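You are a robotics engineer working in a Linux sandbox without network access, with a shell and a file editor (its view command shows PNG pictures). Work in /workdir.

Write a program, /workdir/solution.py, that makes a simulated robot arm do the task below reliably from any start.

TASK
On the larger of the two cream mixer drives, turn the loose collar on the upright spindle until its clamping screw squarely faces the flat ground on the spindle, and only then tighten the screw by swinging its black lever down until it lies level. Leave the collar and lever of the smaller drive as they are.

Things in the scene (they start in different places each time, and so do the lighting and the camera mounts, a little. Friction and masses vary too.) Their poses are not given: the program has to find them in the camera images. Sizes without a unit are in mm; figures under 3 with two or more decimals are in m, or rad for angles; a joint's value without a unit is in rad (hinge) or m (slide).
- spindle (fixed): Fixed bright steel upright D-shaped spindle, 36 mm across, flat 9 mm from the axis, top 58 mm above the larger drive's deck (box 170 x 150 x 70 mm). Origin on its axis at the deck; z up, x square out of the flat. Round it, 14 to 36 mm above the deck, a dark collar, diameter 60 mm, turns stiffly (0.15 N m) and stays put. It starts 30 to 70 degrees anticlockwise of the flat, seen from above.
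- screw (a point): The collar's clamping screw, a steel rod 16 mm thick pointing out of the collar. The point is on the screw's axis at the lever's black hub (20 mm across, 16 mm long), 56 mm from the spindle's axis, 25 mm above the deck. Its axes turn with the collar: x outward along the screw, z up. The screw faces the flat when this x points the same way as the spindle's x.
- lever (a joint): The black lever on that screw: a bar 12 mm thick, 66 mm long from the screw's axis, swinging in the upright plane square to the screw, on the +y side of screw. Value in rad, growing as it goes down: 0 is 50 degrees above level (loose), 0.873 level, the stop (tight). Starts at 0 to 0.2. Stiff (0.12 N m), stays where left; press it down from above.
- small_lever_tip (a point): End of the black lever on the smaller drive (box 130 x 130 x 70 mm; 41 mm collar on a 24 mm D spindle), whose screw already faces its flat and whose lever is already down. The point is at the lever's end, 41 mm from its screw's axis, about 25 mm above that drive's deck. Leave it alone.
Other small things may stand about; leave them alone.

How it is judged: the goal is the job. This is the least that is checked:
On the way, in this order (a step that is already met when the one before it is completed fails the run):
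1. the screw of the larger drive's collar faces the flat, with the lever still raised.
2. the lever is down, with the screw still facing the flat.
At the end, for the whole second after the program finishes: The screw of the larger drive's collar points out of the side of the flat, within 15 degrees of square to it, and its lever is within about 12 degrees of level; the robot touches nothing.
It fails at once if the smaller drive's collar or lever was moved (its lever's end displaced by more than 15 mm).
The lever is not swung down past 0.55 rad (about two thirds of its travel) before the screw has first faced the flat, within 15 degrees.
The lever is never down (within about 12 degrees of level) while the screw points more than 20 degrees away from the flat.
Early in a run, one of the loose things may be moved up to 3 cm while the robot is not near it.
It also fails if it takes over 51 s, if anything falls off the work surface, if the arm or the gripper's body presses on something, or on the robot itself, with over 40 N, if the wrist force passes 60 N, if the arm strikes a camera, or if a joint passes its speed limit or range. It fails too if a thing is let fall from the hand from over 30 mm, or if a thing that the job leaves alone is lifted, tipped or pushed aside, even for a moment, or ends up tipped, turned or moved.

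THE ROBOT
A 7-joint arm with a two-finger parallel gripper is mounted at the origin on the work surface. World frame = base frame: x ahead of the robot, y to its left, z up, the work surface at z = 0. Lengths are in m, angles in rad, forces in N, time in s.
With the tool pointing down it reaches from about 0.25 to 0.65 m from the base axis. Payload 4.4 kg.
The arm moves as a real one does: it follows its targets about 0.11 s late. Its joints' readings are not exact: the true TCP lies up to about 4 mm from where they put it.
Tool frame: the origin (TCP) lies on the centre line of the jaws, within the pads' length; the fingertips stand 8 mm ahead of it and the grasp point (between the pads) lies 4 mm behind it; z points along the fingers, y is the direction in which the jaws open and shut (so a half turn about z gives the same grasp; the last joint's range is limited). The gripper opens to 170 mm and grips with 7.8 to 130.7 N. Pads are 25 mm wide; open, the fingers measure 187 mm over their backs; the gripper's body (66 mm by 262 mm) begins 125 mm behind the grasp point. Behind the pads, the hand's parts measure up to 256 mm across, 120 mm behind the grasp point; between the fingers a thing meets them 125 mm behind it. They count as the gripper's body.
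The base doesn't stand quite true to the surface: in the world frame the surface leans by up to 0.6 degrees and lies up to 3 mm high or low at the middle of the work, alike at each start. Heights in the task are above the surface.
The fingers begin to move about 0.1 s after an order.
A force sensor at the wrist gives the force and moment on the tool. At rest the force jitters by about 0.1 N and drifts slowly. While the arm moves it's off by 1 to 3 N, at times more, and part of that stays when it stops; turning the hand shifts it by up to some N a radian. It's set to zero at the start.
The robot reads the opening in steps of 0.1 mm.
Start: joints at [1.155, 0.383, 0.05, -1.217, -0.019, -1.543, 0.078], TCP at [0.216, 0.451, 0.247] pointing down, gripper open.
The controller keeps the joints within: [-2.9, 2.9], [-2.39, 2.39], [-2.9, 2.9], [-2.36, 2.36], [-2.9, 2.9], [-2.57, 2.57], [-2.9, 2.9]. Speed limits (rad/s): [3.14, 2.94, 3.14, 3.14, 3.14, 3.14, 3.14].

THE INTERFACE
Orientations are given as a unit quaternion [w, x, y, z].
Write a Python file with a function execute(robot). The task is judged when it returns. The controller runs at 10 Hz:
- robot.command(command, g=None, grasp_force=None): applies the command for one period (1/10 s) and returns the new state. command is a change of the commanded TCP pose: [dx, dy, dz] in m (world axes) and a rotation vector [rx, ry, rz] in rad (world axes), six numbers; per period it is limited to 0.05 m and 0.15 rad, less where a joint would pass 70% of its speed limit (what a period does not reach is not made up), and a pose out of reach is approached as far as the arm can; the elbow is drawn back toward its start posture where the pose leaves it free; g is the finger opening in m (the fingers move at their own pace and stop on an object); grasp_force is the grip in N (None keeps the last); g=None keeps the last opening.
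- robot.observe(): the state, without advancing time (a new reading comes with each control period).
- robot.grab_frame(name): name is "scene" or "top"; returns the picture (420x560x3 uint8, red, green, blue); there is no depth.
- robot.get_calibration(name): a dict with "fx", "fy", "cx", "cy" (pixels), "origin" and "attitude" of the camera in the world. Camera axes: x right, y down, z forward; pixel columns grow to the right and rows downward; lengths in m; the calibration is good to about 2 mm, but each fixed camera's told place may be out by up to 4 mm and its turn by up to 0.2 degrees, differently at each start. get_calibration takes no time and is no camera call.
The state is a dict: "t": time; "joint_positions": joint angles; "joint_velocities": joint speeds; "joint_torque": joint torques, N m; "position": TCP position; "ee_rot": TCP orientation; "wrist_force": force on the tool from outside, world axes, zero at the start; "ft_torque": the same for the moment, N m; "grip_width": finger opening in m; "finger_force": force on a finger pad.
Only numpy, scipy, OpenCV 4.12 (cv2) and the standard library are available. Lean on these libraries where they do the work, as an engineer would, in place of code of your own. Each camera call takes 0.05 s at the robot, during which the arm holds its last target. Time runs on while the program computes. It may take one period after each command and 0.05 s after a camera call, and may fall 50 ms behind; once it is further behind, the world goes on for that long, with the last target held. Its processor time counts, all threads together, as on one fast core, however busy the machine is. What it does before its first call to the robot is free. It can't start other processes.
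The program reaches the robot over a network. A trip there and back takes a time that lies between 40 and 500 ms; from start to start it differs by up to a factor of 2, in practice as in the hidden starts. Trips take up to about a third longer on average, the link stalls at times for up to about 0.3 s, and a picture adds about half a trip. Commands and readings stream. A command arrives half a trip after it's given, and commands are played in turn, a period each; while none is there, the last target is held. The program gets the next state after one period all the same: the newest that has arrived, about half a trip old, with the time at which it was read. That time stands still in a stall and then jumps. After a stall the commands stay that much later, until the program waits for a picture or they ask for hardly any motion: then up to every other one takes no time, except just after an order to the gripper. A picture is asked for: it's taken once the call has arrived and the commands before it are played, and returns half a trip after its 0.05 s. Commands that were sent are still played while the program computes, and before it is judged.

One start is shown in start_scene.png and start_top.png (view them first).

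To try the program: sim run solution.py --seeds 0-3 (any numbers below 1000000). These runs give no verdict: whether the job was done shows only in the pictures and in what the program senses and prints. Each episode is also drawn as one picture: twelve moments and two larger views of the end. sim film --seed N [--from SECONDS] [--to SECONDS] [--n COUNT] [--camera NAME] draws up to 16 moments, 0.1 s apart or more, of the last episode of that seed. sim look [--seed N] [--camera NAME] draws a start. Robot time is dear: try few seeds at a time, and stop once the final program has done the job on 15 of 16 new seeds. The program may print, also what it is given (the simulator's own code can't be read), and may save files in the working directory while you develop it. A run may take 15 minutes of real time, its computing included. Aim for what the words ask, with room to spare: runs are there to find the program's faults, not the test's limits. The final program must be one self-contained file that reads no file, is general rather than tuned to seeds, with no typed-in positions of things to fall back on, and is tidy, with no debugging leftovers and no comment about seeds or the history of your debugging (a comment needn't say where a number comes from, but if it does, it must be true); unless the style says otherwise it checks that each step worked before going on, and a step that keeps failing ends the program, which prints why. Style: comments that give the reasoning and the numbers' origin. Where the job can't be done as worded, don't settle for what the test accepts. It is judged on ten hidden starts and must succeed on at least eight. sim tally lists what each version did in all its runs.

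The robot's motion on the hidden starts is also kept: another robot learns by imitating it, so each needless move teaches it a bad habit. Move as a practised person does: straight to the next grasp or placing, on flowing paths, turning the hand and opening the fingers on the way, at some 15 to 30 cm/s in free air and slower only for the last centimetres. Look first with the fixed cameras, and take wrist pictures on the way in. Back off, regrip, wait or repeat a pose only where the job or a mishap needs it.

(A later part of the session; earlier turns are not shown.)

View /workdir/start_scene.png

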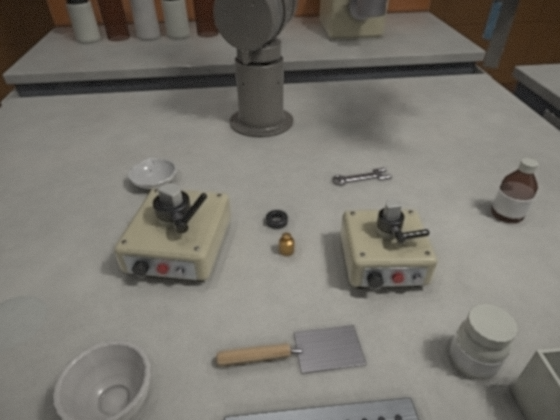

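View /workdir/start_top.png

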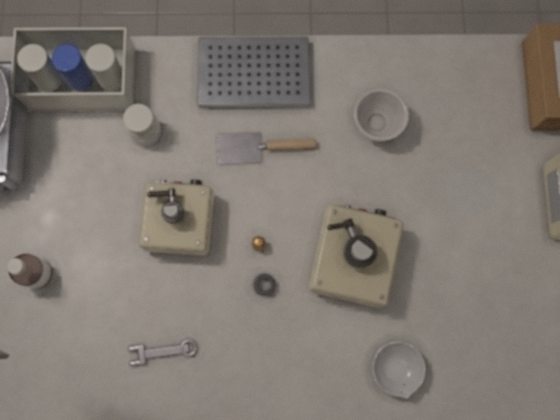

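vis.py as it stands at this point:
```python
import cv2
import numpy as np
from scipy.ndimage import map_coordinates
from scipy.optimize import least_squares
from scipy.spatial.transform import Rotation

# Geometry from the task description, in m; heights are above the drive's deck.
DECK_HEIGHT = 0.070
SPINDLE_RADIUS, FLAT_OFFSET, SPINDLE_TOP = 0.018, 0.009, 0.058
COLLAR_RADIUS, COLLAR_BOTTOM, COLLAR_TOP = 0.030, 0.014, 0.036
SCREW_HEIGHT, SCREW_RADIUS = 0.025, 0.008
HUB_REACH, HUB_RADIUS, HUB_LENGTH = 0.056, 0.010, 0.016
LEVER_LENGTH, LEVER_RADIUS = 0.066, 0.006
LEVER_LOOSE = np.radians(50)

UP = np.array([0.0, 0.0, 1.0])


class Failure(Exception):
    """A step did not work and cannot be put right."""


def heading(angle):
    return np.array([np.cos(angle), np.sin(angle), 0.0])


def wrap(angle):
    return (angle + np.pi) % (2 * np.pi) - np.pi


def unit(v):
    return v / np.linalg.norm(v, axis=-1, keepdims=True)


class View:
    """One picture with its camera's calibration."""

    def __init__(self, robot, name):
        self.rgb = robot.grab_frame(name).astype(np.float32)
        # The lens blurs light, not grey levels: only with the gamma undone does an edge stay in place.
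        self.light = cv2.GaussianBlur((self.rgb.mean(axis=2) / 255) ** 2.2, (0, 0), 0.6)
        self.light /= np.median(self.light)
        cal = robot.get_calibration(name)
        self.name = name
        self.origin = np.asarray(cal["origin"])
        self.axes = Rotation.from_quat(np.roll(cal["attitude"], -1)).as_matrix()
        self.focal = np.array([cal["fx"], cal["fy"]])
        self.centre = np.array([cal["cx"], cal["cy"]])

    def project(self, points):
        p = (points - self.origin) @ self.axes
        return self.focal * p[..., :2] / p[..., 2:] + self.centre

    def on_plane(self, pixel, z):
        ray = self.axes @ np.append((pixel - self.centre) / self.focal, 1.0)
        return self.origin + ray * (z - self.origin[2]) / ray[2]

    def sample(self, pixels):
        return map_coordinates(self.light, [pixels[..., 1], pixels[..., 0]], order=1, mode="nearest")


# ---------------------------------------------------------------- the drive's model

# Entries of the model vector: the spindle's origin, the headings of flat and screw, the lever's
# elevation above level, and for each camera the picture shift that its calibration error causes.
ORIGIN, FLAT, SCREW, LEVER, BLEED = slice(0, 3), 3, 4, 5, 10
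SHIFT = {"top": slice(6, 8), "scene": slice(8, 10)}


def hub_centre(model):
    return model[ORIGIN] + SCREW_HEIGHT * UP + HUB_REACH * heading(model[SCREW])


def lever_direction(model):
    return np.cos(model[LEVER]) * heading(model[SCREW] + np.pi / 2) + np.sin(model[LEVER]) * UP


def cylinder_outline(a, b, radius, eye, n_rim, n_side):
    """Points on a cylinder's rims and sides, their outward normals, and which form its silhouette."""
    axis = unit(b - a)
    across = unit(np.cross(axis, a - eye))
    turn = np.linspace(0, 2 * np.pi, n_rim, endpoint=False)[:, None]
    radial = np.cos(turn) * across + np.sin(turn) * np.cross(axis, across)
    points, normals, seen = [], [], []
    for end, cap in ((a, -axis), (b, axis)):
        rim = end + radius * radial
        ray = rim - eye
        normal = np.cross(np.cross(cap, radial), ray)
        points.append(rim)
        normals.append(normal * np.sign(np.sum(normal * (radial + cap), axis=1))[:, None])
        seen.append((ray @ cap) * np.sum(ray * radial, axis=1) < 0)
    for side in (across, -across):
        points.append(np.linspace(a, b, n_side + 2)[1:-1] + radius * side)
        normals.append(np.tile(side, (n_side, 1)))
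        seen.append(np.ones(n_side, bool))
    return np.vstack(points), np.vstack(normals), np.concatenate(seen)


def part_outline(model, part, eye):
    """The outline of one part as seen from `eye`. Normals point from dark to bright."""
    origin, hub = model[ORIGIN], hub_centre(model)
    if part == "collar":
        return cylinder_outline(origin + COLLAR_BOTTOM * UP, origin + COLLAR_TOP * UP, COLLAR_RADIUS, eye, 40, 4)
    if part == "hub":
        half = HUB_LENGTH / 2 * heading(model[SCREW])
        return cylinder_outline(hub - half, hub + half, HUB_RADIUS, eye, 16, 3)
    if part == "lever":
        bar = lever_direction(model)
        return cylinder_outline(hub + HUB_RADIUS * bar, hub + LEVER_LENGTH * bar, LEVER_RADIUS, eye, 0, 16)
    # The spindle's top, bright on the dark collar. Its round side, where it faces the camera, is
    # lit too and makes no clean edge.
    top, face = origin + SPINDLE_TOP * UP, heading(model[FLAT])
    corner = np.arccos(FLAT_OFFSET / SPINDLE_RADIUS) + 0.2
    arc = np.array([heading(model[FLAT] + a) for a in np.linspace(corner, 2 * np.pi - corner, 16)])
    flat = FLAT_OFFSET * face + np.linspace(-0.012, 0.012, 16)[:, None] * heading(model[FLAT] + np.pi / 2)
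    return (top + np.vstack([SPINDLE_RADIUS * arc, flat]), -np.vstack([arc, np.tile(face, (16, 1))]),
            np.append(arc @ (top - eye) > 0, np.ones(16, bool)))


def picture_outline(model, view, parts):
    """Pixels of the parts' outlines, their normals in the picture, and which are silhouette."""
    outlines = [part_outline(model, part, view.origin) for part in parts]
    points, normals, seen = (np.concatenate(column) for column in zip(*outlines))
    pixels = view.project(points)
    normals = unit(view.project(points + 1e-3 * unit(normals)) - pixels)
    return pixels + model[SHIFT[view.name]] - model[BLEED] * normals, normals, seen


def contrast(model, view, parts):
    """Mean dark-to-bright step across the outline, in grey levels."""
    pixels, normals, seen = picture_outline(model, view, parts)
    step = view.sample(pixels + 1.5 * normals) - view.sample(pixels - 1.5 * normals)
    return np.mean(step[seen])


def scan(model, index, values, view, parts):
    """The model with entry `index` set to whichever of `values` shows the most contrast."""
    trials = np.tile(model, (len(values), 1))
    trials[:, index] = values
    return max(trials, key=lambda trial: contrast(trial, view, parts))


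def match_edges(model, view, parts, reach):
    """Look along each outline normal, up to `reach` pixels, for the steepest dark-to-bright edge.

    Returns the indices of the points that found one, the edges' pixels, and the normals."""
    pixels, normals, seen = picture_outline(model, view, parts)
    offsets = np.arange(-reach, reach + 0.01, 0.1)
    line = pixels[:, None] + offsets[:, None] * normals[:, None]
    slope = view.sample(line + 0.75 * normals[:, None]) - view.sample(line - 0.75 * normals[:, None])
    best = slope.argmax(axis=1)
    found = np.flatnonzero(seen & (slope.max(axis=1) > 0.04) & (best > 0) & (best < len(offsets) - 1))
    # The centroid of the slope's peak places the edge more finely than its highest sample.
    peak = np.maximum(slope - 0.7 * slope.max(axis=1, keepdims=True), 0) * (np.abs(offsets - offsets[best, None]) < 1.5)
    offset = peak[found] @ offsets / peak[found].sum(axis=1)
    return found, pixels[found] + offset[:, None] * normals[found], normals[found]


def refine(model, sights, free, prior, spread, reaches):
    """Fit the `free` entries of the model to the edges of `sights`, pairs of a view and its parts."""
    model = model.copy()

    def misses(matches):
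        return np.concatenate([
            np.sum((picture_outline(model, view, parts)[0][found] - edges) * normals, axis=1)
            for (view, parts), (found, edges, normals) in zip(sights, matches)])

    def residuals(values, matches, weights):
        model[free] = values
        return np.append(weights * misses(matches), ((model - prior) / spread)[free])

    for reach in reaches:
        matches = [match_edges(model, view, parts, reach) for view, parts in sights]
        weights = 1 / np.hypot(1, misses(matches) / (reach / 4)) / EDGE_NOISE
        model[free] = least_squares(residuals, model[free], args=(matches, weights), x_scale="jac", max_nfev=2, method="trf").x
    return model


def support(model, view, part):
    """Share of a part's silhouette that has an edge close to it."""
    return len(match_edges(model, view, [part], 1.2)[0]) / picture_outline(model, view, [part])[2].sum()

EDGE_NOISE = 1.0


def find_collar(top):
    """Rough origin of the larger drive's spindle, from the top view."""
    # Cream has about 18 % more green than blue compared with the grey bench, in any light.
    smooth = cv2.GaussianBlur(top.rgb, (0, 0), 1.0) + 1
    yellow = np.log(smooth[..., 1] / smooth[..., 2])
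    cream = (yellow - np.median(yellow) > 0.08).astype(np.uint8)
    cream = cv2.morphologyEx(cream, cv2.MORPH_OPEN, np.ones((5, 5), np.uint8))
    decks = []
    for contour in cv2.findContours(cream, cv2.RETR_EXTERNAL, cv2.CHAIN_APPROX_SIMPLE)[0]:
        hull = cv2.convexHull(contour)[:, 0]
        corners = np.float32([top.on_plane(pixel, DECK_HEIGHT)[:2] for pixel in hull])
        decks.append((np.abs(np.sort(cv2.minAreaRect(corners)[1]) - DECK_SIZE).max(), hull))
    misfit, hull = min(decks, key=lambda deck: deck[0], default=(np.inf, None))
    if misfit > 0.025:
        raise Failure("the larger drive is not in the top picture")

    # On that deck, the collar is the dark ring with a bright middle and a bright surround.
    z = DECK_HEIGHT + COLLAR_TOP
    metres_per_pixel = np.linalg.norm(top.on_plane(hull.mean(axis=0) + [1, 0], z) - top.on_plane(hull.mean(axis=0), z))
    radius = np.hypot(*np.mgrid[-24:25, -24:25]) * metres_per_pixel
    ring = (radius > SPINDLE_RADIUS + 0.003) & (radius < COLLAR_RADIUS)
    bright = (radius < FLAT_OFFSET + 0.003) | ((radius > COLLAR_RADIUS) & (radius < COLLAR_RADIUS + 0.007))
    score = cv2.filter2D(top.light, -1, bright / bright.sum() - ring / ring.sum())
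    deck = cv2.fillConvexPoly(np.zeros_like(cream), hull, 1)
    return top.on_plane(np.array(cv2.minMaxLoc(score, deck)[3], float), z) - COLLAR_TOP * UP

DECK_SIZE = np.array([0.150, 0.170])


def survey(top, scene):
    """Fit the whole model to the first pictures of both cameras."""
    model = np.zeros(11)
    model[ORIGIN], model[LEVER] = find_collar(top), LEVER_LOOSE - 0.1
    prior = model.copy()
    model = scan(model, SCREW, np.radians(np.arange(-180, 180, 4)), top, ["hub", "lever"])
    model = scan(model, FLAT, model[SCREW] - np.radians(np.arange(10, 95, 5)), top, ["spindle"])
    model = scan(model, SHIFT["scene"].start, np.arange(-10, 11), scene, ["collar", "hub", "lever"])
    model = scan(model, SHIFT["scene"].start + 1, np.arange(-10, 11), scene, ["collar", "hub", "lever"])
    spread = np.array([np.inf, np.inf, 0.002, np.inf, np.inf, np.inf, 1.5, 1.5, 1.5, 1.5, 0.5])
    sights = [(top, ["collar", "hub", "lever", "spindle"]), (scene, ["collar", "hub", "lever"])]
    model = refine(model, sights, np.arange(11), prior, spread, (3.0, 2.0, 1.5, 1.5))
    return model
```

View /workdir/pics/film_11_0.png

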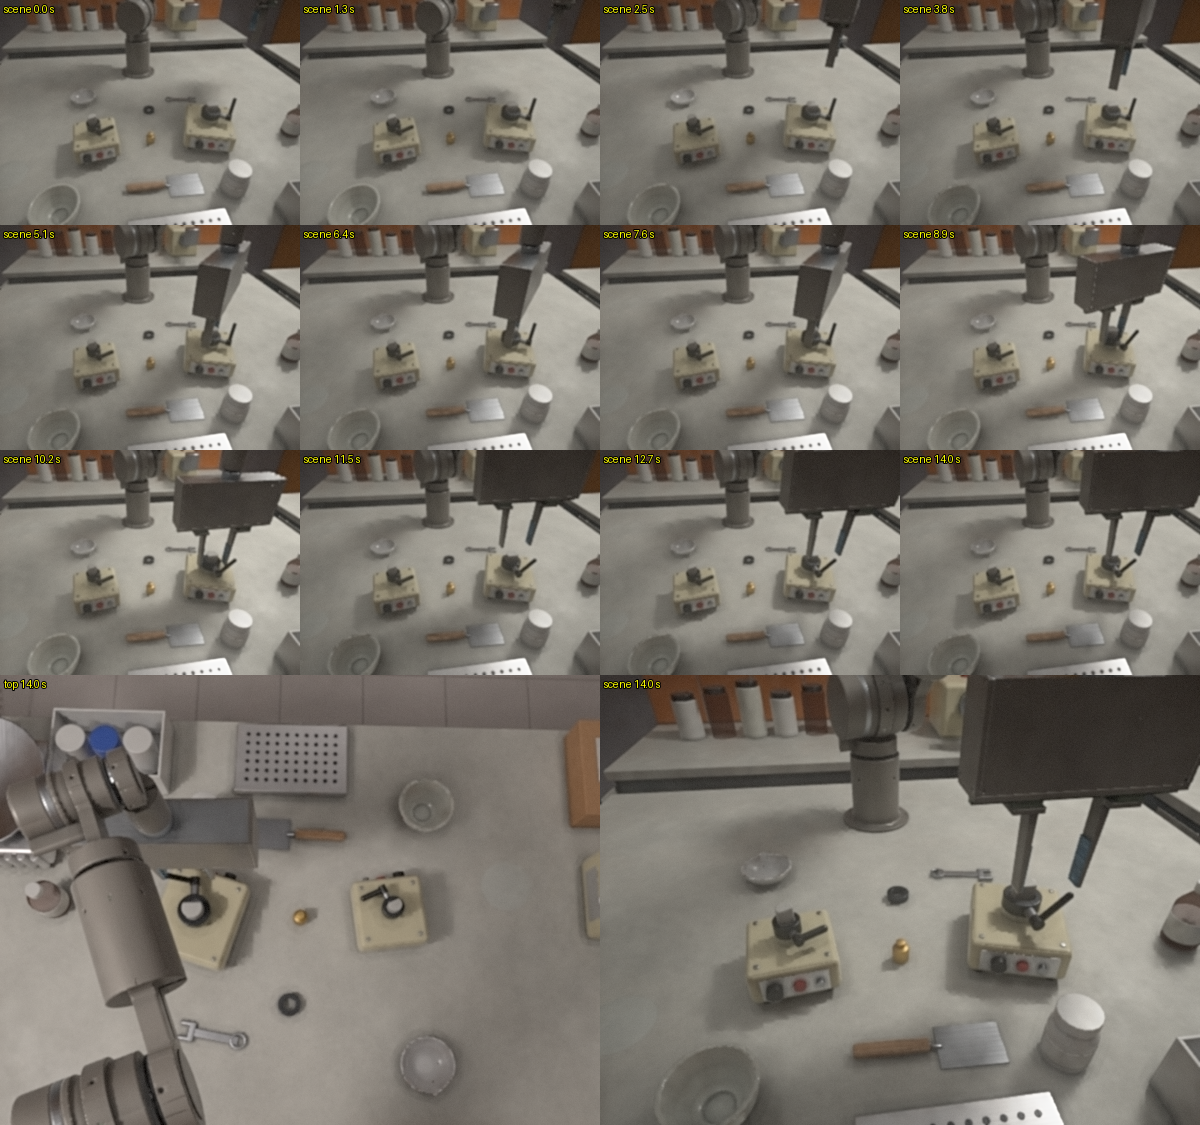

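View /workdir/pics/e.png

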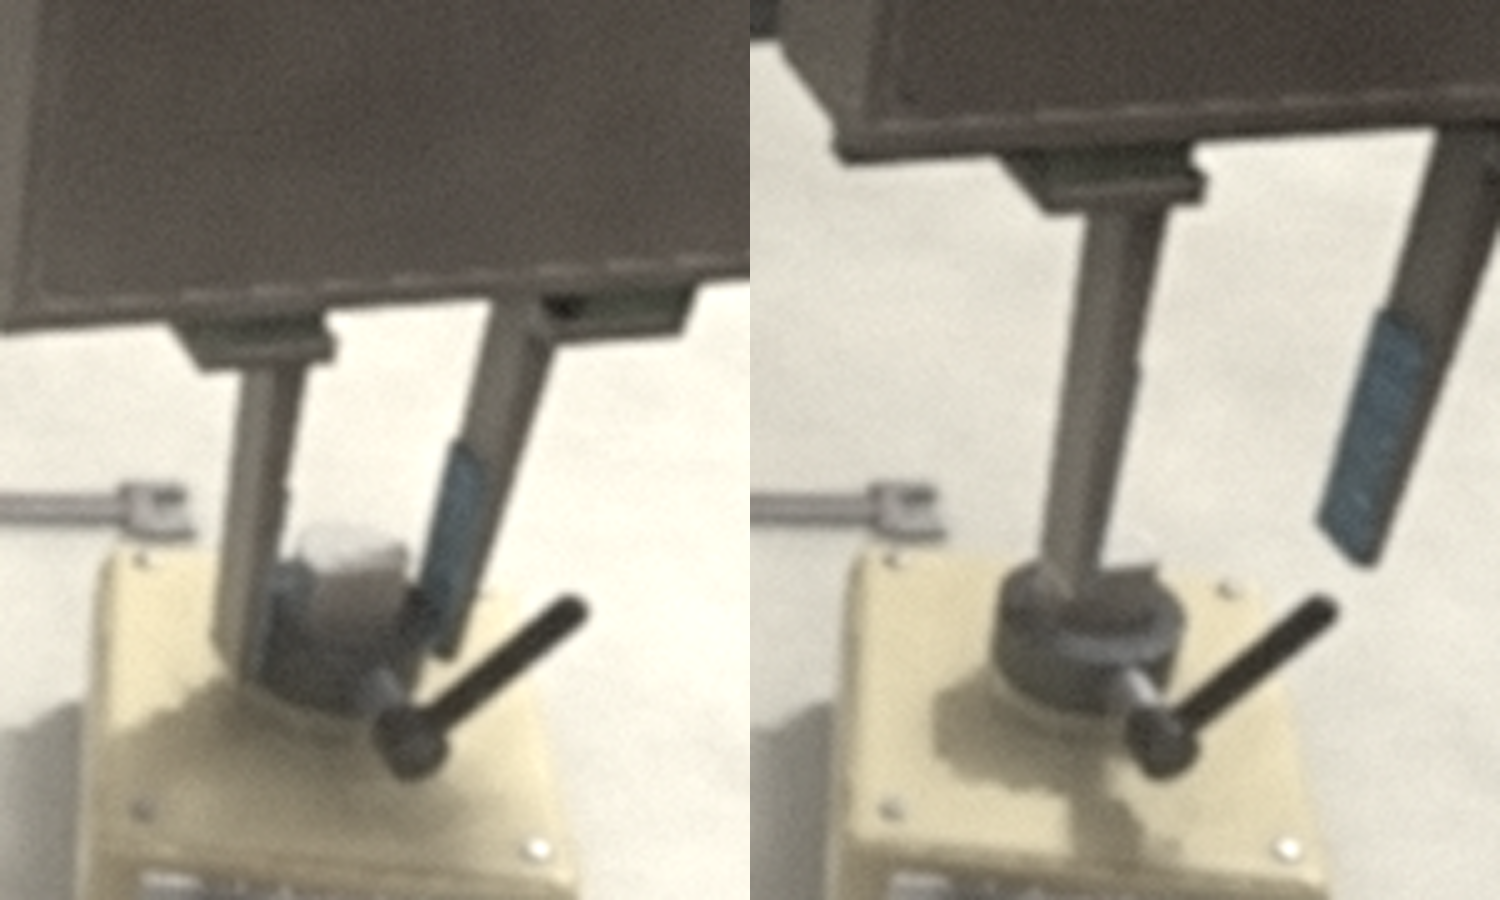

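```bash
cd /workdir; cat > solution.py <<'E'
"""Turn the larger mixer drive's collar until its screw faces the flat, then press its lever down.

1. Fit the known shapes of spindle, collar, hub and lever to the edges in both fixed cameras.
2. Grip the collar from above, jaws square to the screw, and turn it about the spindle.
3. Check the screw's heading in the scene camera while the jaws let go.
4. Lift one finger over the lever and press the lever along its arc until the stop is felt.
5. Lift clear and check the result in the scene camera.
"""
import cv2
import numpy as np
from scipy.ndimage import map_coordinates
from scipy.optimize import least_squares
from scipy.spatial.transform import Rotation

# Sizes from the task description, in m. Heights of parts are above the drive's deck.
DECK_SIZE, DECK_HEIGHT = np.array([0.150, 0.170]), 0.070
SPINDLE_RADIUS, FLAT_OFFSET, SPINDLE_TOP = 0.018, 0.009, 0.058
COLLAR_RADIUS, COLLAR_BOTTOM, COLLAR_TOP = 0.030, 0.014, 0.036
SCREW_HEIGHT = 0.025
HUB_REACH, HUB_RADIUS, HUB_LENGTH = 0.056, 0.010, 0.016
LEVER_LENGTH, LEVER_RADIUS, LEVER_LOOSE = 0.066, 0.006, np.radians(50)
FINGERTIP = 0.008                   # ahead of the TCP
FINGER_THICKNESS = 0.0085           # 187 mm over the backs at an opening of 170 mm
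PERIOD = 0.1

# Cameras and joint readings together can misplace the collar by about 10 mm.
APPROACH_OPENING = 0.090            # 15 mm free on each side of the collar
RELEASE_OPENING = 0.080             # 10 mm will do once the grip has centred the hand
GRASP_HEIGHT = COLLAR_BOTTOM + 0.007 + FINGERTIP    # tips stay above the fixed boss under the collar
GRIP_FORCE = 12.0                   # N; 0.15 N m takes 2.5 N of friction at each pad
GIVE = 4e-5                         # m/N; the arm has some 10 N/mm, so this sheds load without ringing
STOP_FORCE = 8.0                    # N; the lever swings under 2.5 N and the sensor errs by up to 3 N
BUMP_FORCE = 25.0                   # N; far more than any move along a path should meet
TRAVEL_SPEED, NEAR_SPEED, PRESS_SPEED, CREEP_SPEED = 0.28, 0.10, 0.07, 0.010    # m/s
ACCELERATION = 0.6                  # m/s^2
TURN_SPEED = 0.7                    # rad/s, on average
SQUARE_ENOUGH = np.radians(4)       # the pictures give these angles to about a degree
LEVEL_ENOUGH = np.radians(5)
ATTEMPTS = 3

UP = np.array([0.0, 0.0, 1.0])


class Failure(Exception):
    """A step did not work and cannot be put right."""


def heading(angle):
    return np.array([np.cos(angle), np.sin(angle), 0.0])


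def wrap(angle):
    return (angle + np.pi) % (2 * np.pi) - np.pi


def unit(v):
    return v / np.linalg.norm(v, axis=-1, keepdims=True)


def ease(share):
    share = np.clip(share, 0, 1)
    return share * share * (3 - 2 * share)


def rotation(quaternion):
    return Rotation.from_quat(np.roll(quaternion, -1))


# ------------------------------------------------------------------------------------- seeing

# Entries of the model vector: the spindle's origin, the headings of flat and screw, the lever's
# elevation above level, the pixels by which bright areas bleed into dark ones, and for each camera
# the shift in pixels that its calibration error causes.
ORIGIN, FLAT, SCREW, LEVER, BLEED = slice(0, 3), 3, 4, 5, 6
SHIFT = {"top": slice(7, 9), "scene": slice(9, 11)}
# How far each entry may be expected to stray from its first guess. The deck's height is known to a
# few mm, and 4 mm and 0.2 degrees of camera error come to two or three pixels at the most.
SPREAD = np.array([np.inf, np.inf, 0.002, np.inf, np.inf, np.inf, 0.5, 1.5, 1.5, 1.5, 1.5])


class View:
    """One picture with its camera's calibration."""

    def __init__(self, robot, name):
        self.name = name
        self.rgb = robot.grab_frame(name).astype(np.float32)
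        # Blur mixes light, not grey levels: edges only stay in place with the gamma undone.
        self.light = cv2.GaussianBlur((self.rgb.mean(axis=2) / 255) ** 2.2, (0, 0), 0.6)
        self.light /= np.median(self.light[::4, ::4])
        calibration = robot.get_calibration(name)
        self.origin = np.asarray(calibration["origin"])
        self.axes = rotation(calibration["attitude"]).as_matrix()
        self.focal = np.array([calibration["fx"], calibration["fy"]])
        self.centre = np.array([calibration["cx"], calibration["cy"]])

    def project(self, points):
        local = (points - self.origin) @ self.axes
        return self.focal * local[..., :2] / local[..., 2:] + self.centre

    def on_plane(self, pixel, z):
        ray = self.axes @ np.append((pixel - self.centre) / self.focal, 1.0)
        return self.origin + ray * (z - self.origin[2]) / ray[2]

    def step_across(self, pixels, half_step):
        """Rise in brightness from `pixels - half_step` to `pixels + half_step`."""
        ends = np.array([pixels + half_step, pixels - half_step])
        after, before = map_coordinates(self.light, [ends[..., 1], ends[..., 0]], order=1, mode="nearest")
        return after - before


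def hub_centre(origin, screw):
    return origin + SCREW_HEIGHT * UP + HUB_REACH * heading(screw)


def lever_direction(screw, elevation):
    return np.cos(elevation) * heading(screw + np.pi / 2) + np.sin(elevation) * UP


def cylinder_outline(a, b, radius, eye, n_rim, n_side):
    """Points on a cylinder's rims and sides, their outward normals, and which form its silhouette."""
    axis = unit(b - a)
    across = unit(np.cross(axis, a - eye))
    turn = np.linspace(0, 2 * np.pi, n_rim, endpoint=False)[:, None]
    radial = np.cos(turn) * across + np.sin(turn) * np.cross(axis, across)
    points, normals, seen = [], [], []
    for end, cap in ((a, -axis), (b, axis)):
        rim = end + radius * radial
        ray = rim - eye
        normal = np.cross(np.cross(cap, radial), ray)
        points.append(rim)
        normals.append(normal * np.sign(np.sum(normal * (radial + cap), axis=1))[:, None])
        # A rim is silhouette where only one of the two faces meeting there is turned to the eye.
        seen.append((ray @ cap) * np.sum(ray * radial, axis=1) < 0)
    for side in (across, -across):
        points.append(np.linspace(a, b, n_side + 2)[1:-1] + radius * side)
        normals.append(np.tile(side, (n_side, 1)))
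        seen.append(np.ones(n_side, bool))
    return np.vstack(points), np.vstack(normals), np.concatenate(seen)


def spindle_outline(top, flat, eye):
    """The same for the spindle's top. It is bright on the dark collar, so its normals point inward."""
    corner = np.arccos(FLAT_OFFSET / SPINDLE_RADIUS) + 0.2
    arc = np.array([heading(flat + angle) for angle in np.linspace(corner, 2 * np.pi - corner, 16)])
    # The flat is 31 mm long; its ends are left out because blur rounds them.
    chord = FLAT_OFFSET * heading(flat) + np.linspace(-0.012, 0.012, 16)[:, None] * heading(flat + np.pi / 2)
    points = top + np.vstack([SPINDLE_RADIUS * arc, chord])
    normals = -np.vstack([arc, np.tile(heading(flat), (16, 1))])
    # Where the bright round side faces the eye, the top has no clean edge.
    return points, normals, np.append(arc @ (top - eye) > 0, np.ones(16, bool))


def part_outline(model, part, eye):
    origin = model[ORIGIN]
    if part == "spindle":
        return spindle_outline(origin + SPINDLE_TOP * UP, model[FLAT], eye)
    if part == "collar":
        return cylinder_outline(origin + COLLAR_BOTTOM * UP, origin + COLLAR_TOP * UP, COLLAR_RADIUS, eye, 40, 4)
    hub = hub_centre(origin, model[SCREW])
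    if part == "hub":
        half = HUB_LENGTH / 2 * heading(model[SCREW])
        return cylinder_outline(hub - half, hub + half, HUB_RADIUS, eye, 16, 3)
    bar = lever_direction(model[SCREW], model[LEVER])
    return cylinder_outline(hub + HUB_RADIUS * bar, hub + LEVER_LENGTH * bar, LEVER_RADIUS, eye, 0, 16)


def picture_outline(model, view, parts):
    """Pixels of the parts' outlines, their dark-to-bright normals, and which are silhouette."""
    outlines = [part_outline(model, part, view.origin) for part in parts]
    points, normals, seen = (np.concatenate(column) for column in zip(*outlines))
    pixels = view.project(points)
    normals = unit(view.project(points + 1e-3 * unit(normals)) - pixels)
    return pixels + model[SHIFT[view.name]] - model[BLEED] * normals, normals, seen


def scan(model, index, values, view, parts):
    """The model with entry `index` set to whichever of `values` puts most contrast on its outline."""
    def contrast(trial):
        pixels, normals, seen = picture_outline(trial, view, parts)
        return view.step_across(pixels, 1.5 * normals)[seen].mean()

    trials = np.tile(model, (len(values), 1))
    trials[:, index] = values
    return max(trials, key=contrast)


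def match_edges(model, view, parts, reach):
    """Look along each outline normal, up to `reach` pixels, for the steepest dark-to-bright edge.

    Returns the indices of the points that found one, those edges' pixels, and their normals."""
    pixels, normals, seen = picture_outline(model, view, parts)
    offsets = np.arange(-reach, reach + 0.01, 0.1)
    slope = view.step_across(pixels[:, None] + offsets[:, None] * normals[:, None], 0.75 * normals[:, None])
    best, steepest = slope.argmax(axis=1), slope.max(axis=1)
    found = np.flatnonzero(seen & (steepest > 0.04) & (best > 0) & (best < len(offsets) - 1))
    # The centroid of the slope's peak places the edge more finely than its highest sample.
    peak = np.maximum(slope - 0.7 * steepest[:, None], 0) * (np.abs(offsets - offsets[best, None]) < 1.5)
    offset = peak[found] @ offsets / peak[found].sum(axis=1)
    return found, pixels[found] + offset[:, None] * normals[found], normals[found]


def refine(model, prior, free, sights):
    """Fit the model's `free` entries to the edges in `sights`, pairs of a view and its parts."""
    model = model.copy()

    def misses(matches):
        return np.concatenate([np.sum((picture_outline(model, view, parts)[0][found] - edges) * normals, axis=1)
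                               for (view, parts), (found, edges, normals) in zip(sights, matches)])

    def residuals(values, matches, weights):
        model[free] = values
        return np.append(weights * misses(matches), ((model - prior) / SPREAD)[free])

    for reach in (3.0, 2.0, 1.5, 1.5):
        matches = [match_edges(model, view, parts, reach) for view, parts in sights]
        weights = 1 / np.hypot(1, misses(matches) / (reach / 4))    # shadows and glints count less
        model[free] = least_squares(residuals, model[free], args=(matches, weights), x_scale="jac", max_nfev=2).x
    return model


def fits(model, view, part):
    """Whether at least half of the part's silhouette has an edge within about a pixel."""
    return 2 * len(match_edges(model, view, [part], 1.2)[0]) >= picture_outline(model, view, [part])[2].sum()


def find_spindle(top):
    """Rough origin of the larger drive's spindle from the top view, or None."""
    # Cream has about a fifth more green to blue than the grey bench, whatever the light.
    smooth = cv2.GaussianBlur(top.rgb, (0, 0), 1.0) + 1
    yellow = np.log(smooth[..., 1] / smooth[..., 2])
    cream = (yellow - np.median(yellow) > 0.08).astype(np.uint8)
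    cream = cv2.morphologyEx(cream, cv2.MORPH_OPEN, np.ones((5, 5), np.uint8))
    decks = []
    for contour in cv2.findContours(cream, cv2.RETR_EXTERNAL, cv2.CHAIN_APPROX_SIMPLE)[0]:
        hull = cv2.convexHull(contour)[:, 0]
        corners = np.float32([top.on_plane(pixel, DECK_HEIGHT)[:2] for pixel in hull])
        decks.append((np.abs(np.sort(cv2.minAreaRect(corners)[1]) - DECK_SIZE).max(), hull))
    misfit, hull = min(decks, key=lambda deck: deck[0], default=(np.inf, None))
    if misfit > 0.025:      # the smaller drive is 40 mm shorter
        return None

    # On that deck, the collar is the dark ring with a bright middle and a bright surround.
    z, middle = DECK_HEIGHT + COLLAR_TOP, hull.mean(axis=0)
    pixel_size = np.linalg.norm(top.on_plane(middle + [1, 0], z) - top.on_plane(middle, z))
    radius = np.hypot(*np.mgrid[-24:25, -24:25]) * pixel_size
    ring = (radius > SPINDLE_RADIUS + 0.003) & (radius < COLLAR_RADIUS)
    bright = (radius < FLAT_OFFSET + 0.003) | ((radius > COLLAR_RADIUS) & (radius < COLLAR_RADIUS + 0.007))
    score = cv2.filter2D(top.light, -1, bright / bright.sum() - ring / ring.sum())
    deck = cv2.fillConvexPoly(np.zeros_like(cream), hull, 1)
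    return top.on_plane(np.array(cv2.minMaxLoc(score, deck)[3], float), z) - COLLAR_TOP * UP


def survey(robot):
    """Fit the whole model to pictures from both cameras, before the arm is in the way."""
    dark = ["collar", "hub", "lever"]
    for _ in range(ATTEMPTS):
        top, scene = View(robot, "top"), View(robot, "scene")
        origin = find_spindle(top)
        if origin is None:
            continue
        prior = np.zeros(len(SPREAD))
        prior[ORIGIN], prior[LEVER] = origin, LEVER_LOOSE - 0.1
        model = scan(prior, SCREW, np.radians(np.arange(-180, 180, 4)), top, ["hub", "lever"])
        # The screw starts 30 to 70 degrees anticlockwise of the flat.
        model = scan(model, FLAT, model[SCREW] - np.radians(np.arange(10, 95, 5)), top, ["spindle"])
        column, row = range(len(model))[SHIFT["scene"]]
        for index in (column, row, column):
            model = scan(model, index, np.arange(-8, 9), scene, dark)
        model = refine(model, prior, np.arange(len(model)), [(top, dark + ["spindle"]), (scene, dark)])
        if all(fits(model, top, part) for part in ("collar", "spindle", "lever")) and fits(model, scene, "lever"):
            return model
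    raise Failure("could not make out the larger drive's spindle, collar and lever in the pictures")


def look_again(robot, model, index, values):
    """Measure screw and lever anew after a move that should have set entry `index` to one of `values`.

    The hand hides them from the top camera, so this uses the scene camera, with the spindle where
    that camera saw it before: its calibration error then cancels."""
    parts = ["hub", "lever"]
    for _ in range(ATTEMPTS):
        scene = View(robot, "scene")
        seen = refine(scan(model, index, values, scene, parts), model, [SCREW, LEVER], [(scene, parts)])
        if fits(seen, scene, "lever"):
            return seen
    raise Failure("lost sight of the lever")


# ------------------------------------------------------------------------------------- moving

def bezier(a, b, c, d):
    t = np.linspace(0, 1, 80)[:, None]
    return (1 - t) ** 3 * a + 3 * (1 - t) ** 2 * t * b + 3 * (1 - t) * t ** 2 * c + t ** 3 * d


def schedule(legs, end_speed):
    """One position per period along joined legs of (points, top speed), and the share of the way done."""
    points = np.vstack([legs[0][0][:1]] + [leg[1:] for leg, _ in legs])
    limit = np.concatenate([[0.0]] + [np.full(len(leg) - 1, speed) for leg, speed in legs])
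    limit[-1] = end_speed
    steps = np.diff(points, axis=0)
    lengths = np.linalg.norm(steps, axis=1)
    way = np.append(0, np.cumsum(lengths))
    # Slow down in bends, then in good time before and after every slow point.
    curvature = np.linalg.norm(np.diff(unit(steps), axis=0), axis=1) / lengths[1:]
    limit[1:-1] = np.minimum(limit[1:-1], np.maximum(np.sqrt(ACCELERATION / (curvature + 1e-6)), PRESS_SPEED))
    speed = np.sqrt(np.min(limit ** 2 + 2 * ACCELERATION * np.abs(way[:, None] - way), axis=1))
    times = np.append(0, np.cumsum(2 * lengths / (speed[1:] + speed[:-1])))
    ticks = np.linspace(0, times[-1], int(np.ceil(times[-1] / PERIOD)) + 1)[1:]
    return np.column_stack([np.interp(ticks, times, x) for x in points.T]), np.interp(ticks, times, way) / way[-1]


class Arm:
    """Absolute targets for a tool that points down; `yaw` is the heading of the tool's x axis."""

    def __init__(self, robot):
        self.robot = robot
        self.state = robot.observe()
        self.target = np.array(self.state["position"])
        self.attitude = rotation(self.state["ee_rot"])
        x_axis = self.attitude.apply([1, 0, 0])
        self.yaw = np.arctan2(x_axis[1], x_axis[0])
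        self.tare()

    @property
    def position(self):
        return np.asarray(self.state["position"])

    @property
    def force(self):
        return self.state["wrist_force"] - self.force_offset

    def tare(self):
        """Zero the force reading, which shifts as the arm moves. Call it with the hand free."""
        self.force_offset = np.array(self.state["wrist_force"])

    def step(self, target=None, yaw=None, opening=None):
        target = self.target if target is None else target
        self.yaw = self.yaw if yaw is None else yaw
        attitude = Rotation.from_euler("xz", [np.pi, self.yaw])
        change = np.append(target - self.target, (attitude * self.attitude.inv()).as_rotvec())
        self.state = self.robot.command(change, opening, GRIP_FORCE)
        self.target, self.attitude = target, attitude

    def step_yielding(self, yaw=None, opening=None):
        """A step that lets the gripped collar, which can only turn, decide where the hand is."""
        target = self.target
        if self.state["finger_force"] > GRIP_FORCE / 4:
            target = (target + self.position + GIVE * self.force) / 2
        self.step(target, yaw, opening)

    def follow(self, legs, yaw=None, opening=None, end_speed=0.0):
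        """Move along a path without stopping, having turned the hand before its last tenth."""
        first_yaw = self.yaw
        turn = 0.0 if yaw is None else yaw - first_yaw
        for target, share in zip(*schedule(legs, end_speed)):
            self.step(target, first_yaw + turn * ease(share / 0.9), opening)
            if np.linalg.norm(self.force) > BUMP_FORCE:
                raise Failure("the hand ran into something")

    def lift(self, height):
        """Go straight up by `height`, taking any load off in the first period."""
        start = np.append(self.target[:2], max(self.target[2], self.position[2]))
        for target in schedule([(np.linspace(start, start + height * UP, 20), TRAVEL_SPEED)], 0.0)[0]:
            self.step(target)


def reach_collar(arm, model):
    """Swing over to the drive and come down round the collar, the fingers either side of the screw."""
    origin = model[ORIGIN]
    # Of the two equal grasps, take the one that keeps the last joint nearer the middle of its range.
    middle = (model[SCREW] + model[FLAT]) / 2 - np.arctan2(origin[1], origin[0])
    yaw = model[SCREW] + np.pi * (np.cos(middle) < 0)
    # The way is straight down from where the fingertips are level with the raised lever's end.
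    start, grasp = arm.target, origin + GRASP_HEIGHT * UP
    above = origin + (SCREW_HEIGHT + LEVER_LENGTH * np.sin(LEVER_LOOSE) + FINGERTIP) * UP
    corner = np.append(origin[:2], max(start[2], above[2] + 0.08))
    near = grasp + 0.025 * UP
    arm.follow([(bezier(start, start + 0.65 * (corner - start), corner, above), TRAVEL_SPEED),
                (np.linspace(above, near, 10), TRAVEL_SPEED), (np.linspace(near, grasp, 10), NEAR_SPEED)],
               arm.yaw + wrap(yaw - arm.yaw), APPROACH_OPENING)


def holds_collar(arm):
    return arm.state["finger_force"] > GRIP_FORCE / 2 and abs(arm.state["grip_width"] - 2 * COLLAR_RADIUS) < 0.002


def grip_collar(arm):
    """Close on the collar, gently at the end since one finger may get there first."""
    for count in range(30):
        arm.step_yielding(opening=max(0.072 - 0.007 * count, 0.050))
        if holds_collar(arm):
            return
    raise Failure(f"no grip on the collar: the jaws stopped at {1000 * arm.state['grip_width']:.0f} mm")


def twist(arm, angle):
    """Turn the hand by `angle` about its own axis and let the lagging arm catch up."""
    first_yaw = arm.yaw
    count = max(4, int(np.ceil(abs(angle) / TURN_SPEED / PERIOD)))
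    for share in np.linspace(0, 1, count + 1)[1:]:
        arm.step_yielding(first_yaw + angle * ease(share))
    arm.step_yielding()


def release_collar(arm):
    arm.step(opening=RELEASE_OPENING)


def wait_for_release(arm):
    for _ in range(20):
        if arm.state["grip_width"] > RELEASE_OPENING - 0.010:
            return
        arm.step()
    raise Failure("the jaws did not open")


def align_collar(robot, arm, model):
    """Turn the screw to face the flat. Returns the new model and the spindle's origin as felt."""
    # Each grip puts the spindle's axis midway between the pads, in the arm's own coordinates. The
    # pictures' estimate, about a fifth as exact, fills in what the grips leave open.
    rows, values = list(0.2 * np.eye(3)), list(0.2 * model[ORIGIN])

    def note_grip():
        rows.append(heading(arm.yaw + np.pi / 2))
        values.append(rows[-1] @ arm.position)

    for _ in range(ATTEMPTS):
        grip_collar(arm)
        note_grip()
        twist(arm, model[FLAT] - model[SCREW])
        note_grip()
        # The picture is taken while the jaws open, so the check adds little waiting.
        arm.step(opening=RELEASE_OPENING)
        model = look_again(robot, model, SCREW, model[FLAT] + np.radians(np.arange(-20, 80, 4)))
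        wait_for_release(arm)
        error = model[SCREW] - model[FLAT]
        print(f"collar turned: screw {np.degrees(error):+.1f} degrees from square to the flat")
        if abs(error) < SQUARE_ENOUGH:
            return model, np.linalg.lstsq(np.array(rows), np.array(values), rcond=None)[0]
    raise Failure("the collar would not turn to face the flat; the lever is left raised")


def pressing_point(origin, screw, elevation):
    """TCP that puts the outer edge of one open finger's tip on the lever at this elevation.

    The lever rises outward, so it is the outer edge that touches. The contact stays near the end,
    where least force is needed, and draws in from 55 to 50 mm, mostly while the lever is steep:
    friction then opposes the sideways push that could turn the collar back."""
    reach = 0.050 + 0.005 * (elevation / LEVER_LOOSE) ** 2
    edge = (hub_centre(origin, screw) + reach * lever_direction(screw, elevation)
            + LEVER_RADIUS * lever_direction(screw, elevation + np.pi / 2))
    return edge + FINGERTIP * UP - (RELEASE_OPENING / 2 + FINGER_THICKNESS) * heading(screw + np.pi / 2)


def press_lever(arm, model, origin):
    """Hop over the lever and swing it down along its arc. Returns whether the stop was felt."""
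    # Heights are good to about 5 mm, or 6 degrees of swing: begin well above the lever, and feel
    # the way from 6 degrees short of level.
    elevations = np.linspace(max(model[LEVER], 0) + np.radians(10), np.radians(6), 30)
    arc = np.array([pressing_point(origin, model[SCREW], elevation) for elevation in elevations])
    start, over = arm.target, arc[0] + 0.025 * unit(unit(arc[0] - arc[1]) + UP)
    arm.tare()
    arm.follow([(bezier(start, np.append(start[:2], over[2]), over, arc[0]), TRAVEL_SPEED), (arc, PRESS_SPEED)],
               end_speed=CREEP_SPEED)

    level = pressing_point(origin, model[SCREW], 0.0)
    for _ in range(50):
        if arm.force[2] > STOP_FORCE or arm.position[2] < level[2] - 0.010:
            break
        # Keeping the target within 3 mm of the last reading bounds the force if the link stalls.
        z = min(arm.target[2], max(arm.target[2] - CREEP_SPEED * PERIOD, arm.position[2] - 0.003))
        arm.step(np.append(level[:2], z))
    return arm.force[2] > STOP_FORCE


def tighten(robot, arm, model, origin):
    for _ in range(ATTEMPTS):
        felt_stop = press_lever(arm, model, origin)
        arm.lift(0.07)      # higher than the raised lever, and out of the scene camera's way
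        model = look_again(robot, model, LEVER, np.radians(np.arange(-4, 56, 4)))
        error = model[SCREW] - model[FLAT]
        print(f"lever pressed: {np.degrees(model[LEVER]):+.1f} degrees from level, stop "
              f"{'felt' if felt_stop else 'not felt'}; screw {np.degrees(error):+.1f} degrees from square")
        if abs(error) > 2 * SQUARE_ENOUGH:
            raise Failure("the collar slipped round while the lever was pressed")
        if abs(model[LEVER]) < LEVEL_ENOUGH:
            return
    raise Failure("the lever would not go down to level")


def execute(robot):
    arm = Arm(robot)
    try:
        model = survey(robot)
        reach_collar(arm, model)
        model, origin = align_collar(robot, arm, model)
        tighten(robot, arm, model, origin)
        print("done")
    except Failure as failure:
        print(f"stopped: {failure}")
        for _ in range(4):      # time for the jaws to let go
            arm.step(arm.position, opening=APPROACH_OPENING)
        arm.lift(0.07)
E
python3 - <<'E'
s=open('/workdir/solution.py').read()
s=s.replace('''def release_collar(arm):
    arm.step(opening=RELEASE_OPENING)


''','')
open('/workdir/solution.py','w').write(s)
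E
cat > dbg_tail.py <<'E'

import pickle as _p, time as _t, sys as _s
_step=Arm.step; _L={'ref':None,'views':[],'log':[]}
def _st(self,*a,**k):
    _step(self,*a,**k); st=self.state; f=_s._getframe(1)
    while f.f_code.co_name in('step_yielding','follow'): f=f.f_back
    m=rotation(st['ee_rot']).as_matrix(); y=np.arctan2(m[1,0],m[0,0])
    _L['log'].append((f.f_code.co_name,st['t'],self.target.copy(),self.position.copy(),self.yaw,y,np.array(st['wrist_force']),st['ft_torque'][2],st['grip_width'],st['finger_force'],np.array(st['joint_positions'])))
Arm.step=_st
_vi=View.__init__
def _v(self,r,n): _vi(self,r,n); _L['views'].append((n,self.rgb.astype('u1'),r.get_calibration(n)))
View.__init__=_v
_sv,_la,_ti=survey,look_again,tighten
def survey(r):
    m=_sv(r); _L['m']=[m]; print('model',(m[:3]*1e3).round(1),np.degrees(m[3:6]).round(1),m[6:].round(1)); return m
def look_again(*a):
    m=_la(*a); _L['m'].append(m); return m
def tighten(r,a,m,o):
    print('felt-seen',((o-m[:3])*1e3).round(1),'lever',np.degrees(m[LEVER]).round(1)); _L['o']=o; _ti(r,a,m,o)
_ex=execute
def execute(r):
    try: _ex(r)
    finally:
        k='%d_%d'%(_L['m'][0][0]*1e3,_L['m'][0][1]*1e3) if 'm' in _L else 'fail%d'%_t.time()
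        _p.dump(_L,open('/workdir/logs/%s.pkl'%k,'wb')); print('log',k)
        ph={}
        for l in _L['log']: ph[l[0]]=(max(ph.get(l[0],(0,0))[0],round(float(np.linalg.norm(l[6])),1)),ph.get(l[0],(0,0))[1]+1)
        print(ph)
E
cat > show.py <<'E'
import pickle,sys,numpy as np
from scipy.spatial.transform import Rotation as R
np.set_printoptions(precision=1,suppress=True,linewidth=200,formatter={'float':lambda x:'%6.1f'%x})
L=pickle.load(open('logs/%s.pkl'%sys.argv[1],'rb')); m=L['m'][0]; Rz=R.from_euler('z',-m[3])
for n,t,c,p,yc,y,F,M,w,ff,q in L['log'][int(sys.argv[2]):]:
    print('%-8s %.2f'%(n[:8],t),Rz.apply(c-m[:3])*1e3,Rz.apply(p-m[:3])*1e3,'%.1f %.1f'%(np.degrees(yc),np.degrees(y)),Rz.apply(F),'%.2f %.1f %.1f'%(M,w*1e3,ff))
E
mkdir -p logs; cat solution.py dbg_tail.py > dbg.py; sim run dbg.py --seeds 0-1
```

```text
seed 0: ran (9.76 s, 0.28 s of it while the program computed)
  peaks (forces smoothed over 0.04 s; joint_speed as a share of its limit): {'wrist_N': 22.97, 'joint_speed': 0.3}
  printed:
    model [517.5 185.1  70.9] [ 2.4 54.  47.5] [ 0.1 -0.1 -0.6 -0.1 -0.9]
    collar turned: screw +0.1 degrees from square to the flat
    felt-seen [ 1.6 -0.3  0. ] lever 46.3
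    lever pressed: -0.4 degrees from level, stop felt; screw +0.1 degrees from square
    done
    log 517_185
    {'reach_collar': (2.9, 25), 'grip_collar': (14.6, 5), 'twist': (23.4, 14), 'align_collar': (19.0, 1), 'wait_for_release': (2.1, 1), 'press_lever': (12.3, 24), 'lift': (20.5, 7)}
seed 1: ran (8.92 s, 0.26 s of it while the program computed)
  peaks (forces smoothed over 0.04 s; joint_speed as a share of its limit): {'wrist_N': 26.16, 'joint_speed': 0.29}
  printed:
    model [ 489.  -203.1   67.7] [-1.6 44.2 48.1] [ 0.1 -1.2  1.4 -1.1  2.1]
    stopped: lost sight of the lever
    log 488_-203
    {'reach_collar': (3.5, 36), 'grip_collar': (23.3, 5), 'twist': (26.3, 13), 'align_collar': (16.4, 1), 'execute': (1.8, 4), 'lift': (3.5, 7)}
seed 0 drawn, picture: /workdir/pics/film_13_0.png
seed 1 drawn, picture: /workdir/pics/film_13_1.png
2 run
```

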